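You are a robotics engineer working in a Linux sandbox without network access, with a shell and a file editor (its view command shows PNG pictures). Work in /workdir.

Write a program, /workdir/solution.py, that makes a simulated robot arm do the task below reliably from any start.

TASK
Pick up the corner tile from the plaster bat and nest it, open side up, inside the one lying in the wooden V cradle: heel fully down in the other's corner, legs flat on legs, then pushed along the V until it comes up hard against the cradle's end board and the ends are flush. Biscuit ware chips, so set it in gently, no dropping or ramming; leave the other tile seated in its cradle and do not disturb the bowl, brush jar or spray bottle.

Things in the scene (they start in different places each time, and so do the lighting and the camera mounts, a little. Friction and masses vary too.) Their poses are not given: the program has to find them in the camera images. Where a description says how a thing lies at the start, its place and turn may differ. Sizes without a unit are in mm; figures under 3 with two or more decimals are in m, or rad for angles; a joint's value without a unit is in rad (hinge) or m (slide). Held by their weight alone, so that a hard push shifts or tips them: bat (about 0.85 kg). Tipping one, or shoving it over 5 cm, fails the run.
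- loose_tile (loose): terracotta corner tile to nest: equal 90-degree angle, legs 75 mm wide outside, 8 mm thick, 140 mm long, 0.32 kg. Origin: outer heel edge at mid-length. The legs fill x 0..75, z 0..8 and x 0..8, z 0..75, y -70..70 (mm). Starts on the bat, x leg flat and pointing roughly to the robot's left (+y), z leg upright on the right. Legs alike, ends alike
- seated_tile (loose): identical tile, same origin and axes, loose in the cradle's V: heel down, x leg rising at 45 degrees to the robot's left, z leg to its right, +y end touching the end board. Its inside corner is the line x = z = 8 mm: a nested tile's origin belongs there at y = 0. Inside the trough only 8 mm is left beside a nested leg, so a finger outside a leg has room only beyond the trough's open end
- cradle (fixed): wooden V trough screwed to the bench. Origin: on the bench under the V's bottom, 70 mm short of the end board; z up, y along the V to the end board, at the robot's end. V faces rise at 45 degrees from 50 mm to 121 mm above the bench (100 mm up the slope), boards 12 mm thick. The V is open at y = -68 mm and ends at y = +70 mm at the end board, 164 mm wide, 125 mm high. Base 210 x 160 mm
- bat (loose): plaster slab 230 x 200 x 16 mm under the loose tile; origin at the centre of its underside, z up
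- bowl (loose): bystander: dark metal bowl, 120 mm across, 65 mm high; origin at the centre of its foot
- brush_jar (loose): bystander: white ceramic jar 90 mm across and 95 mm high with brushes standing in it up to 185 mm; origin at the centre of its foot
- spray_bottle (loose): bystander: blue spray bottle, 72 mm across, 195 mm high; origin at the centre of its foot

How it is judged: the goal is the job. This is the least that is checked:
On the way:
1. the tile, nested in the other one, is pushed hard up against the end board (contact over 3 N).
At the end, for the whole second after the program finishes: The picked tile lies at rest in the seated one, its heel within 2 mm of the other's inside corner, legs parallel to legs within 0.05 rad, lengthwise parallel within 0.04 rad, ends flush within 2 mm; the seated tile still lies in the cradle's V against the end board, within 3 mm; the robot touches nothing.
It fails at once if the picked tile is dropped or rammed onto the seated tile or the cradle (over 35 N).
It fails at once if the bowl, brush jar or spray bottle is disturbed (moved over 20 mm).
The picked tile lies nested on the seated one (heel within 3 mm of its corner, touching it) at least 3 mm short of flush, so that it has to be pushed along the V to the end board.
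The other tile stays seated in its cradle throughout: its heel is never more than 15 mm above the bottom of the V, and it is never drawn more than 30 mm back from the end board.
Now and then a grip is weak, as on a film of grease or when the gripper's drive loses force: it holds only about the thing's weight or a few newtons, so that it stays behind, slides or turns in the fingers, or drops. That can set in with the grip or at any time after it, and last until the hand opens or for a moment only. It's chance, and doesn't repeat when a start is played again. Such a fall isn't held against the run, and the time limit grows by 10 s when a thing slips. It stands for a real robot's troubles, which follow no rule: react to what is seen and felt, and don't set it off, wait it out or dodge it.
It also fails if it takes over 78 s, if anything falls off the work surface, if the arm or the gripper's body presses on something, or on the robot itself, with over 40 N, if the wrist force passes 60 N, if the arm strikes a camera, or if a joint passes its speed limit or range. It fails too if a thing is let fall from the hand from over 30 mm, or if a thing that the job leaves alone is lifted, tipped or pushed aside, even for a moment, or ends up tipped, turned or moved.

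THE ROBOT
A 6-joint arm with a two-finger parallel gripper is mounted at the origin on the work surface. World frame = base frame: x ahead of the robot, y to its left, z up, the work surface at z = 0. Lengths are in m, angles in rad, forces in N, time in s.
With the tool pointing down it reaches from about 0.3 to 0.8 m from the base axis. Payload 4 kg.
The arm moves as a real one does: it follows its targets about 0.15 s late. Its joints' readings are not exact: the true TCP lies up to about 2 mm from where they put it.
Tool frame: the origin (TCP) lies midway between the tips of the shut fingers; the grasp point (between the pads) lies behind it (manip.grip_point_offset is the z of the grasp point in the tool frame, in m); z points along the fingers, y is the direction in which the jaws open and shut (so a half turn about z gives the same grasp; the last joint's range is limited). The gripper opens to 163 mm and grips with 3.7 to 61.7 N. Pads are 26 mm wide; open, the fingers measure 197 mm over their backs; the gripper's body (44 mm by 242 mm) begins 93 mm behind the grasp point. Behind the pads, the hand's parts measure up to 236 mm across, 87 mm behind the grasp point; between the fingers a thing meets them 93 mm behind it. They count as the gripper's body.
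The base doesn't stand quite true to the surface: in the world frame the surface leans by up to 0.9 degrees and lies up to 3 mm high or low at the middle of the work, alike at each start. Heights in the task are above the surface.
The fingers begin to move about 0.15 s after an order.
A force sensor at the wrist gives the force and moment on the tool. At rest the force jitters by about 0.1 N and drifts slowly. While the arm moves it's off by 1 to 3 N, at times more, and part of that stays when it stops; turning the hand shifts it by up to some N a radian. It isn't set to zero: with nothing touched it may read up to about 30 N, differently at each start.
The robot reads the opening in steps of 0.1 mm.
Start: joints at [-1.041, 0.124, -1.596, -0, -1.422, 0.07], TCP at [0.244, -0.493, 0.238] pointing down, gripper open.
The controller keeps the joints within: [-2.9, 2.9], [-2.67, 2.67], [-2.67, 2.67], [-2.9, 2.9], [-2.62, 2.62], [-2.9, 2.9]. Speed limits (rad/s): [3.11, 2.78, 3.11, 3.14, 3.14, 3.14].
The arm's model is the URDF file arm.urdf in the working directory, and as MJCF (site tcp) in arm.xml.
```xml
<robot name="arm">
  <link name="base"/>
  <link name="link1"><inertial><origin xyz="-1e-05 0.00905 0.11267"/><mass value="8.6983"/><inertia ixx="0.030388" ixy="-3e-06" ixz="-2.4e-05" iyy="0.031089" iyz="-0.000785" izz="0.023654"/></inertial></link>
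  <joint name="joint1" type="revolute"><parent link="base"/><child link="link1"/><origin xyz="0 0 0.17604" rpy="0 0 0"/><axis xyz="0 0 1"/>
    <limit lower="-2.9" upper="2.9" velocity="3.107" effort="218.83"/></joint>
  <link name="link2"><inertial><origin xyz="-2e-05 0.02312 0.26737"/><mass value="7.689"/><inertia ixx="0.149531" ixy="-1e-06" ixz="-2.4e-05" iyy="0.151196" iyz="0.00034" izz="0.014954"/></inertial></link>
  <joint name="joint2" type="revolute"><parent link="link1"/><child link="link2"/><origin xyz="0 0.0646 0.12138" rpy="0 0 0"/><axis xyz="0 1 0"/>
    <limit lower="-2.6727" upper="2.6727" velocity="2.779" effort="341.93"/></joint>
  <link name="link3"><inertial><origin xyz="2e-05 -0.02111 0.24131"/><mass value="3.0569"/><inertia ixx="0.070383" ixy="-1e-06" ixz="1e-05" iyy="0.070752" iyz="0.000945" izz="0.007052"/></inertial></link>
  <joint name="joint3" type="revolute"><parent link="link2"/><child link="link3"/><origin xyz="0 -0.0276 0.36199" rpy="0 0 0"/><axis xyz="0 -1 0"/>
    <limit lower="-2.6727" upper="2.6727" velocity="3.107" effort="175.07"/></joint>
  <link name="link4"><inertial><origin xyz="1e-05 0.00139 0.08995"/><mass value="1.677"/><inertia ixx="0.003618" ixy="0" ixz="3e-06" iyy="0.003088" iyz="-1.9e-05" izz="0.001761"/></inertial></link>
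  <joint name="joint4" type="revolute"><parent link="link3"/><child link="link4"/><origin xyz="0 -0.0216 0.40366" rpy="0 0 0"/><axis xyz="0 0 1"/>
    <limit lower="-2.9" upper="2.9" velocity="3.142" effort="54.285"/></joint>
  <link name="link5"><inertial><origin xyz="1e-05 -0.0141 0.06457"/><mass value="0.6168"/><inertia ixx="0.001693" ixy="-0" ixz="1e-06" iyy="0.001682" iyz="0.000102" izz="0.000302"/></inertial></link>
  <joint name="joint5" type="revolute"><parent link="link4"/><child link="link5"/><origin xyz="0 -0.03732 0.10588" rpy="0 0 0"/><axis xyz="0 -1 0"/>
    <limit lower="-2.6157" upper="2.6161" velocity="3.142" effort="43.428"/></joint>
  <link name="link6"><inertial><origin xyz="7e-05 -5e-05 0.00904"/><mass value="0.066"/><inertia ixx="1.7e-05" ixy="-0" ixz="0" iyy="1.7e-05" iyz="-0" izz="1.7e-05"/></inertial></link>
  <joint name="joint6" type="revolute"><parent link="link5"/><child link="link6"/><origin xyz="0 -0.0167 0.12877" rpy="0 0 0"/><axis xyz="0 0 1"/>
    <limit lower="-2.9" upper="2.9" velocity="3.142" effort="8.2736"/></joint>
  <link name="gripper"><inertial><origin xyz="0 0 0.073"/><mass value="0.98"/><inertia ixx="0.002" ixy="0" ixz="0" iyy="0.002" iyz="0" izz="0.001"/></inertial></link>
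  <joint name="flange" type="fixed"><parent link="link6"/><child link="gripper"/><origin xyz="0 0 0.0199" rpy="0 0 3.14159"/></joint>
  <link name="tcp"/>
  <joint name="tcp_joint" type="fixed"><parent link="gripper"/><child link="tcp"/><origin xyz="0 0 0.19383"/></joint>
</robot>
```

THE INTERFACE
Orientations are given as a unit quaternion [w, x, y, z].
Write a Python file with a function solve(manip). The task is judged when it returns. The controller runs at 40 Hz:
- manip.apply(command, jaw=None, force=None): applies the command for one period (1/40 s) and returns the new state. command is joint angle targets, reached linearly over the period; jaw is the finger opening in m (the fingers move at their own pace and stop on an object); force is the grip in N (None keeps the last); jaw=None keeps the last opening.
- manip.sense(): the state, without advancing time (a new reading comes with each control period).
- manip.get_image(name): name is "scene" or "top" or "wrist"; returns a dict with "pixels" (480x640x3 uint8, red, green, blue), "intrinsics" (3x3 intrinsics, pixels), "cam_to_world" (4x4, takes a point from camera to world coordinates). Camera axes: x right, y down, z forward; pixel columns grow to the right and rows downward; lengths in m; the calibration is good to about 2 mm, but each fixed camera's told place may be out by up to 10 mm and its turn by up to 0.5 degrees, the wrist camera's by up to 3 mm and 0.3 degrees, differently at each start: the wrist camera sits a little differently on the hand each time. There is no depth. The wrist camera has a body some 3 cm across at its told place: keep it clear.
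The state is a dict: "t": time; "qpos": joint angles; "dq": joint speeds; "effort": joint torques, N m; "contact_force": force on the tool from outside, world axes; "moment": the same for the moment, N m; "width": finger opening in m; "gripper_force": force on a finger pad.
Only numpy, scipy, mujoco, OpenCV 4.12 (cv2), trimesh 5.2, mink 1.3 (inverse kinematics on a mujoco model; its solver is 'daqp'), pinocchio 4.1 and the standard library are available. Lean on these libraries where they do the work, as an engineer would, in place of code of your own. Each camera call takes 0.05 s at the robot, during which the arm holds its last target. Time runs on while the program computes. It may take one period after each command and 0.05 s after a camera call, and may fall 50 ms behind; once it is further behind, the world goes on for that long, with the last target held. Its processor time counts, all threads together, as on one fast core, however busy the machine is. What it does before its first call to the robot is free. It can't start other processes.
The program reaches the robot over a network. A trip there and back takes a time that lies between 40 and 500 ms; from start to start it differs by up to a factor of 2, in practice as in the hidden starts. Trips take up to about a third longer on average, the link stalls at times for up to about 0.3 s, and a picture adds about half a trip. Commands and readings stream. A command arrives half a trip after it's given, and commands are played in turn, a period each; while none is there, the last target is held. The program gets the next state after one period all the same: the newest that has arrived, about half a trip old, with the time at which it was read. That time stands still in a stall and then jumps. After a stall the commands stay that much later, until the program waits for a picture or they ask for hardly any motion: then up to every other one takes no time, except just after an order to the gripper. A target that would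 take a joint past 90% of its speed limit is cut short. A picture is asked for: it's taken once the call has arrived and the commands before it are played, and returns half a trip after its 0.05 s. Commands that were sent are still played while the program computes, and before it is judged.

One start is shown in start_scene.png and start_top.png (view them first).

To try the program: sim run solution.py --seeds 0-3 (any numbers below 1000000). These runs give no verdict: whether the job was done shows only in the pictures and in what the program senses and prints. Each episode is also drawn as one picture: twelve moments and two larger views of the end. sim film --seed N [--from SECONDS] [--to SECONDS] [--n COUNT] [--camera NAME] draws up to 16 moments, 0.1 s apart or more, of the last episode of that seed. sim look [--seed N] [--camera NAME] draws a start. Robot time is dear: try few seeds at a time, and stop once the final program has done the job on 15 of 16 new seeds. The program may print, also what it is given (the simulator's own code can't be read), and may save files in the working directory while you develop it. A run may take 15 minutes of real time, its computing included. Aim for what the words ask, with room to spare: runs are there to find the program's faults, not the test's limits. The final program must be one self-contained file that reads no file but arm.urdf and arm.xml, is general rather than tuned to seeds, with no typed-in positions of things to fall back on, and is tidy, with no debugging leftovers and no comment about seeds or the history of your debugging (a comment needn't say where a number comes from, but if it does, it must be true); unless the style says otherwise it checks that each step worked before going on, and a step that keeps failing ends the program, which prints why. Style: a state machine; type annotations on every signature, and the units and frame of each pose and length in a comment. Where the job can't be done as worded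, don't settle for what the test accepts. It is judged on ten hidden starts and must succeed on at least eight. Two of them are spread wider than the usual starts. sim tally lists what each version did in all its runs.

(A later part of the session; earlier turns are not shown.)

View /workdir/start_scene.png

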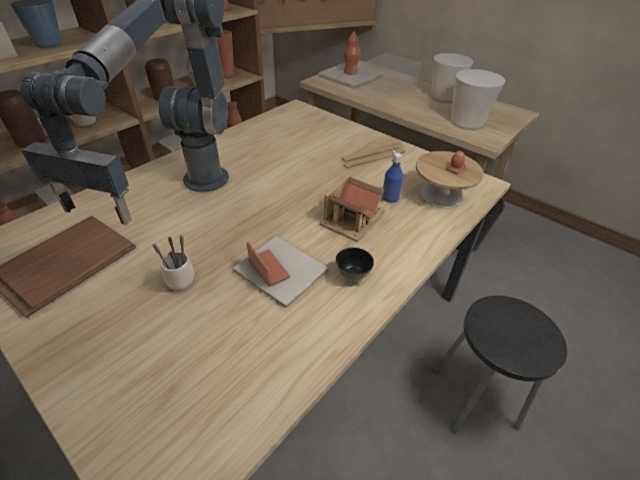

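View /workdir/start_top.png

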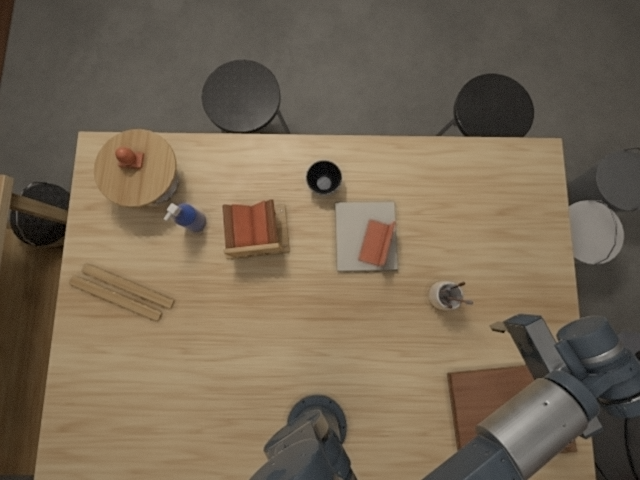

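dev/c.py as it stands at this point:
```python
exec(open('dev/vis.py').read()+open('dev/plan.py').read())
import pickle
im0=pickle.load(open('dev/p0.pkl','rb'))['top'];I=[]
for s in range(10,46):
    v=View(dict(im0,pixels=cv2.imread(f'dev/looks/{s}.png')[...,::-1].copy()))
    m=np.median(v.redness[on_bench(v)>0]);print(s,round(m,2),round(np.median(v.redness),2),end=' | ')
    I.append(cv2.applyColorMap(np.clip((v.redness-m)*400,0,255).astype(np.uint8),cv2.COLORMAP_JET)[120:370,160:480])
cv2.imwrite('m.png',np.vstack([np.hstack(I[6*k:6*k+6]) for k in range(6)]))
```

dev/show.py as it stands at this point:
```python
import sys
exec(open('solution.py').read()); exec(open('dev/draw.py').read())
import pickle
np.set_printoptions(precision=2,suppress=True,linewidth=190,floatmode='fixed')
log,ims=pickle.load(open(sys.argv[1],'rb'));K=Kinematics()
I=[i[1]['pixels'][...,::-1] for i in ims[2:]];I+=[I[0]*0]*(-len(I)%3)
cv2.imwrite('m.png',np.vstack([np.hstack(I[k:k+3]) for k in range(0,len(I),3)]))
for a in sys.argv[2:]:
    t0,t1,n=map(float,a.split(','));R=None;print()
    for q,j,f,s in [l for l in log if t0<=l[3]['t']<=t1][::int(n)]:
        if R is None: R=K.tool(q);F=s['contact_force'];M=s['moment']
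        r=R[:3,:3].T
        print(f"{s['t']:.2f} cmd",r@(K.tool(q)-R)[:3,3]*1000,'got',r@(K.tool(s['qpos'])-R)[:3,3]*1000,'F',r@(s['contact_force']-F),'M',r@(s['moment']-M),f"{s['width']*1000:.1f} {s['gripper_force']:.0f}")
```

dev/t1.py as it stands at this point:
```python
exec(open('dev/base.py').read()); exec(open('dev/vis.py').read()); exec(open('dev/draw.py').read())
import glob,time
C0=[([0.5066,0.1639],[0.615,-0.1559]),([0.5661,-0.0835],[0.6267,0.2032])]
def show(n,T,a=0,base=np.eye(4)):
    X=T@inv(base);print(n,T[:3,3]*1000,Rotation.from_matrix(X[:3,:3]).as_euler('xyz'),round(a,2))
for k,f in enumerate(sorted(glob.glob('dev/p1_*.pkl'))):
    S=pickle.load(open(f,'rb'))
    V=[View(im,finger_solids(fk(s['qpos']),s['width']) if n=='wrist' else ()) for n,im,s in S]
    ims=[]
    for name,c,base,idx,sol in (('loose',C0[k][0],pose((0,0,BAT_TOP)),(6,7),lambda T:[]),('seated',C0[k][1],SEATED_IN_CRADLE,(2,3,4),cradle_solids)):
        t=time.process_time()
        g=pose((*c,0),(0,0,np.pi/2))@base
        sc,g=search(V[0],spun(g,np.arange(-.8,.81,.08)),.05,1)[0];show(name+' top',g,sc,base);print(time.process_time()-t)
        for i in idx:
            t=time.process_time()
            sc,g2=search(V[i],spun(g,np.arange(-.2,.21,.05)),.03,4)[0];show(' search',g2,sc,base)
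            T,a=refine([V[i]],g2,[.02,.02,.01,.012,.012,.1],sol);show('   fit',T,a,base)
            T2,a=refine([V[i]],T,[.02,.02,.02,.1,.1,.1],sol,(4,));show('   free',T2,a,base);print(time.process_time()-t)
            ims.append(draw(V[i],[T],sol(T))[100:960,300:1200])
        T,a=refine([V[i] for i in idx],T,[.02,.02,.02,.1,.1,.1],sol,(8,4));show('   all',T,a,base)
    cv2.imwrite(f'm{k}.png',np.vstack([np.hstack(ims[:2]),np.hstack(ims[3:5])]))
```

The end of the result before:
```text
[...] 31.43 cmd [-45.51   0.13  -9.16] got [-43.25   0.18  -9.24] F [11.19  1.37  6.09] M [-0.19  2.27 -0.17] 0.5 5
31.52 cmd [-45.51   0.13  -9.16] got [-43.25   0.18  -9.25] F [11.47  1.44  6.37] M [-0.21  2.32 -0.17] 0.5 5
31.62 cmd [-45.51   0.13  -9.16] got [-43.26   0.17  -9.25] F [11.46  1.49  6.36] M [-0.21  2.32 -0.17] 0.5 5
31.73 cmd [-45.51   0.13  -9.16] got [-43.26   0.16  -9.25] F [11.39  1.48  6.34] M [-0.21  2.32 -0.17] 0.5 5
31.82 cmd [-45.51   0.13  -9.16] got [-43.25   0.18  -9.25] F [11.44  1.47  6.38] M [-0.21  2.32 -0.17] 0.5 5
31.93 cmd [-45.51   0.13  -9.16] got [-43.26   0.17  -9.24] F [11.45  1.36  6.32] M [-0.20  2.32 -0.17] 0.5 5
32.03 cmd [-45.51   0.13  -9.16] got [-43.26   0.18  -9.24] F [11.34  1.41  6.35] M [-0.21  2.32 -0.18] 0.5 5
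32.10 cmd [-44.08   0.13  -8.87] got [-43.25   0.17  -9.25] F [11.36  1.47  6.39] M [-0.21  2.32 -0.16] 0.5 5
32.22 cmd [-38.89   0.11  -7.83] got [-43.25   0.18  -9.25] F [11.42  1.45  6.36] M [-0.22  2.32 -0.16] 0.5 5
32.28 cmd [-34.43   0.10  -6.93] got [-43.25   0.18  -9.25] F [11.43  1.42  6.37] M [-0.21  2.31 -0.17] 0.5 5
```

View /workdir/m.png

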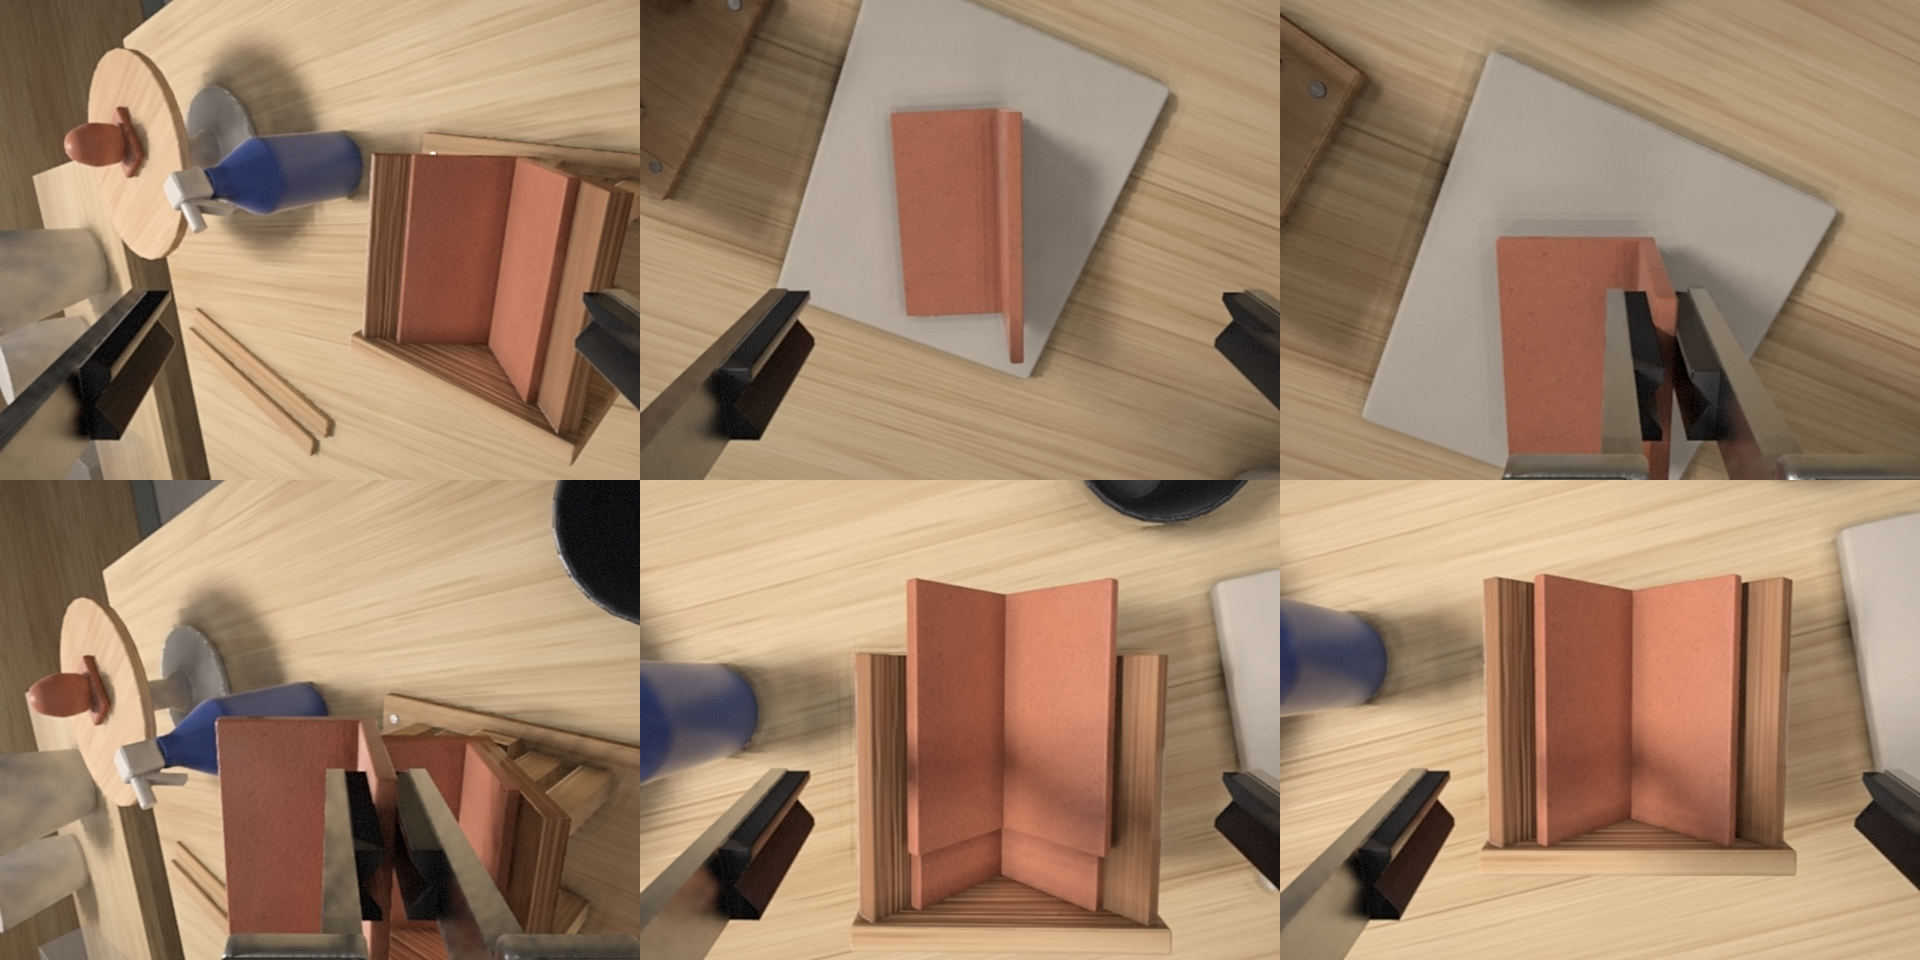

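```bash
cd /workdir; cat > dev/c.py <<'E'
exec(open('solution.py').read()); exec(open('dev/draw.py').read())
import pickle,glob
np.set_printoptions(precision=4,suppress=True,linewidth=190)
log,ims=pickle.load(open('dev/rec/1426983.pkl','rb'));K=Kinematics()
P=[pickle.load(open(f,'rb')) for f in sorted(glob.glob('dev/p1_*.pkl'))]
for n,im,s in ims: print(n,s['t'],s['dq'],(inv(K.tool(s['qpos']))@im['cam_to_world'])[:3,3])
def line(im,a,b):
    g=cv2.GaussianBlur(im['pixels'].astype(np.float32),(0,0),.8);g=np.log(g[...,0]/g[...,2])
    a=np.array(a,float);b=np.array(b,float);L=norm(b-a);t=(b-a)/L;n=t[::-1]*[1,-1]
    u=np.arange(8,L-8,2);v=np.arange(-7,7.1,.25)
    pr=cv2.remap(g,np.float32(a+u[:,None,None]*t+v[None,:,None]*n),None,cv2.INTER_CUBIC)
    d=cv2.GaussianBlur(np.gradient(pr,axis=1),(0,0),2);d*=np.sign(d.sum());o=v[d.argmax(1)]
    c=np.polyfit(u,o,2);k=np.abs(np.polyval(c,u)-o)<.8;c=np.polyfit(u[k],o[k],2)
    h=(a-[319,235])@n;print('dist',round(h),'len',round(L),'k1',round(c[0]/h*475**2,4),k.mean())
line(ims[3][1],(1168-640,92),(1030-640,377));line(ims[3][1],(778-640,285),(866-640,0));line(ims[3][1],(962-640,0),(1168-640,90))
line(ims[4][1],(1492-1280,52),(1363-1280,412));line(ims[4][1],(1492-1280,52),(1836-1280,206));line(ims[4][1],(1836-1280,210),(1682-1280,470))
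line(P[0][7][1],(1540-1280,577-480),(1526-1280,890-480));line(P[0][7][1],(1857-1280,604-480),(1790-1280,910-480))
line(P[1][7][1],(1445-1280,598-480),(1764-1280,604-480));line(P[1][7][1],(1764-1280,604-480),(1730-1280,912-480))
v=View(ims[2][1],finger_solids(K.tool(ims[2][2]['qpos']),.163))
g=pose((.605,.193,0),(0,0,1.335))@SEATED_IN_CRADLE
g=search(v,v.evidence(4),[g],.04)[0][1]
T,a=refine([v],g,LEVEL,cradle_solids);print(T[:3,3],a)
for i in range(3): T,a=refine([v],T,LEVEL,cradle_solids,());print(T[:3,3],a,turn_of(T@inv(g)))
cv2.imwrite('m.png',draw(v,[T],cradle_solids(T),4)[500:1800,1400:2560])
E
python dev/c.py
```

View /workdir/m.png

```text
wrist 0.2917 [0.0009 0.0008 0.0003 0.0001 0.0003 0.    ] [ 0.0833 -0.0208 -0.1731]
top 0.6667 [ 0.0012 -0.0001  0.0004  0.0002  0.0019  0.0005] [-0.4095 -0.349  -0.9699]
wrist 3.1083 [ 0.0063  0.0052  0.0003  0.0006  0.0003 -0.0009] [ 0.0833 -0.0208 -0.1732]
wrist 4.9833 [-0.0036 -0.0024 -0.0021 -0.0013 -0.001  -0.0012] [ 0.0838 -0.0213 -0.173 ]
wrist 9.2083 [ 0.0005  0.0029 -0.0003 -0.0016 -0.0007 -0.0014] [ 0.0833 -0.0208 -0.1732]
wrist 11.8 [-0.0011  0.0018  0.      0.0005 -0.0016  0.0011] [ 0.0832 -0.0211 -0.1728]
wrist 25.55 [ 0.0067  0.0002 -0.0042  0.0004  0.0045  0.001 ] [ 0.0838 -0.0202 -0.1733]
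wrist 34.8167 [ 0.0018 -0.0006 -0.0051 -0.001   0.0024  0.0003] [ 0.0837 -0.0207 -0.1735]
dist 126 len 317 k1 -0.0069 1.0
dist 158 len 298 k1 -0.0335 1.0
dist 217 len 225 k1 -0.0101 1.0
dist -162 len 382 k1 -0.025 1.0
dist 123 len 377 k1 -0.0138 1.0
dist 191 len 302 k1 0.0079 0.7638888888888888
dist -65 len 313 k1 -0.0269 1.0
dist 228 len 313 k1 -0.0052 1.0
dist 114 len 319 k1 -0.0114 1.0
dist 152 len 310 k1 -0.0049 1.0
[0.6025 0.1972 0.0377] 0.5486725663716814
[0.6024 0.1975 0.0371] 0.5663716814159292 [ 0.0111 -0.0019  0.0021]
[0.6023 0.1977 0.0368] 0.5663716814159292 [ 0.0123 -0.0012  0.0027]
[0.6023 0.1977 0.0368] 0.5707964601769911 [ 0.0127 -0.0009  0.003 ]
```

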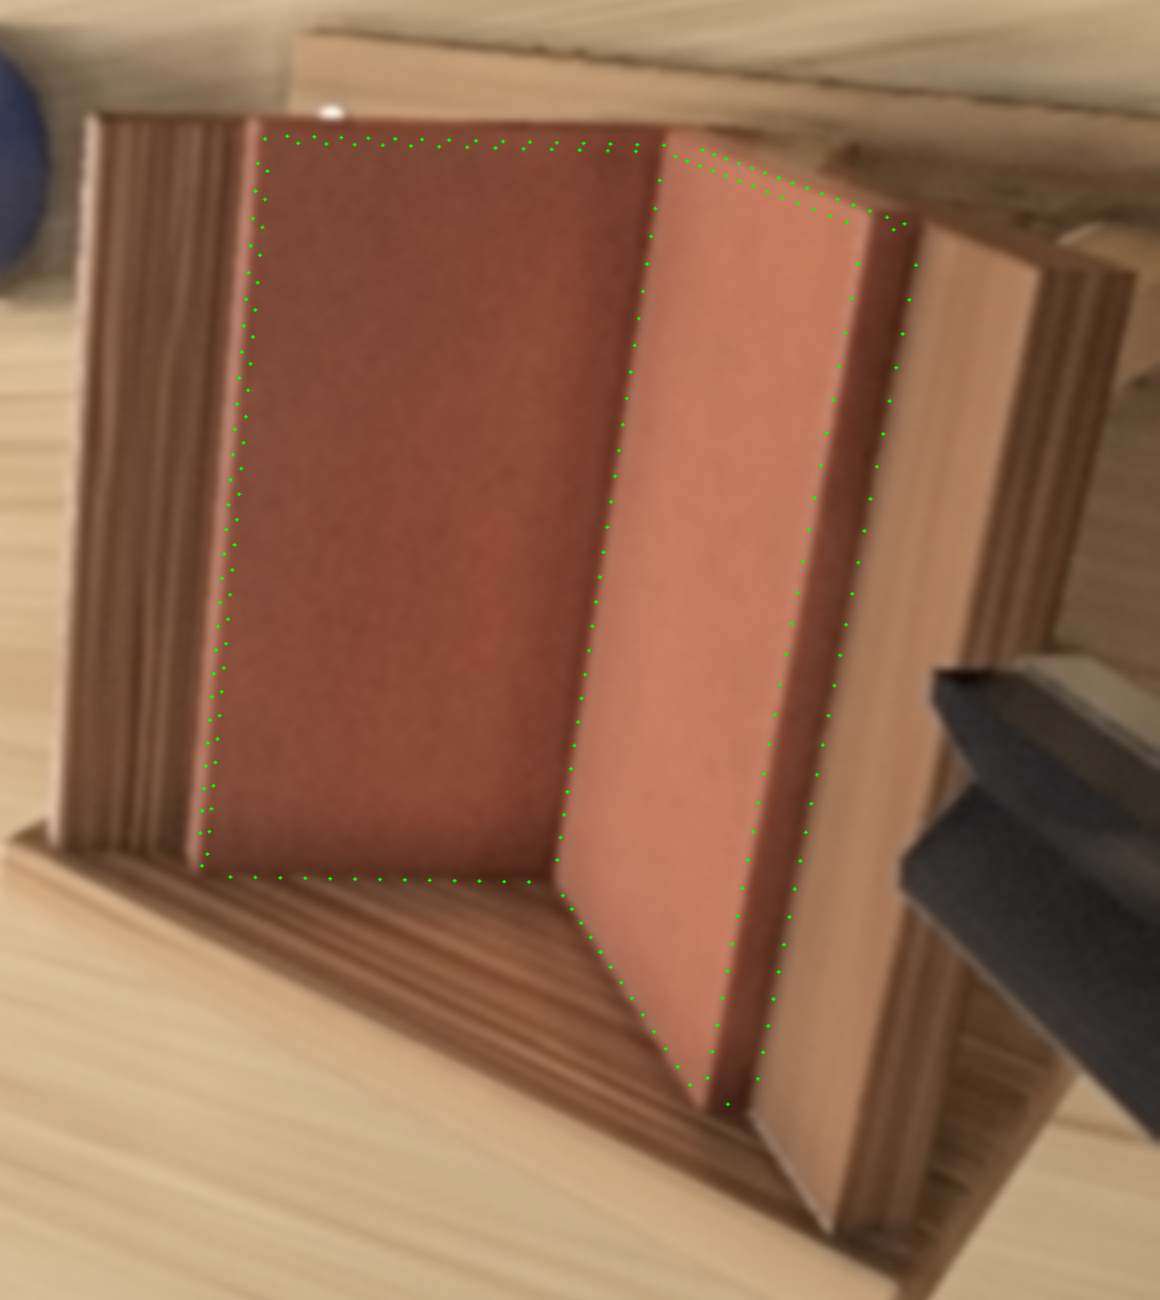

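```bash
cd /workdir; cat > dev/c.py <<'E'
exec(open('solution.py').read()); exec(open('dev/draw.py').read())
import pickle,glob
np.set_printoptions(precision=4,suppress=True,linewidth=190)
log,ims=pickle.load(open('dev/rec/1426983.pkl','rb'));K=Kinematics()
v=View(ims[2][1],finger_solids(K.tool(ims[2][2]['qpos']),.163))
g=pose((.605,.193,0),(0,0,1.335))@SEATED_IN_CRADLE
g=search(v,v.evidence(4),[g],.04)[0][1];print(g[:3,3])
im=cv2.resize(cv2.applyColorMap(np.clip(v.redness*400+20,0,255).astype(np.uint8),cv2.COLORMAP_JET),None,fx=4,fy=4,interpolation=cv2.INTER_CUBIC)
P,F,A,W=v.match_edges(g,14,cradle_solids(g),True)
for p,f,w in zip(v.project(carry(g,P)),F,W):
    cv2.line(im,np.int32(p*4+2),np.int32(f*4+2),(0,0,0));cv2.circle(im,np.int32(f*4+2),int(1+3*w),(255,255,255),-1)
cv2.imwrite('m.png',im[500:1800,1400:2560])
E
python dev/c.py
```

View /workdir/m.png

```text
[0.605 0.193 0.05 ]
```

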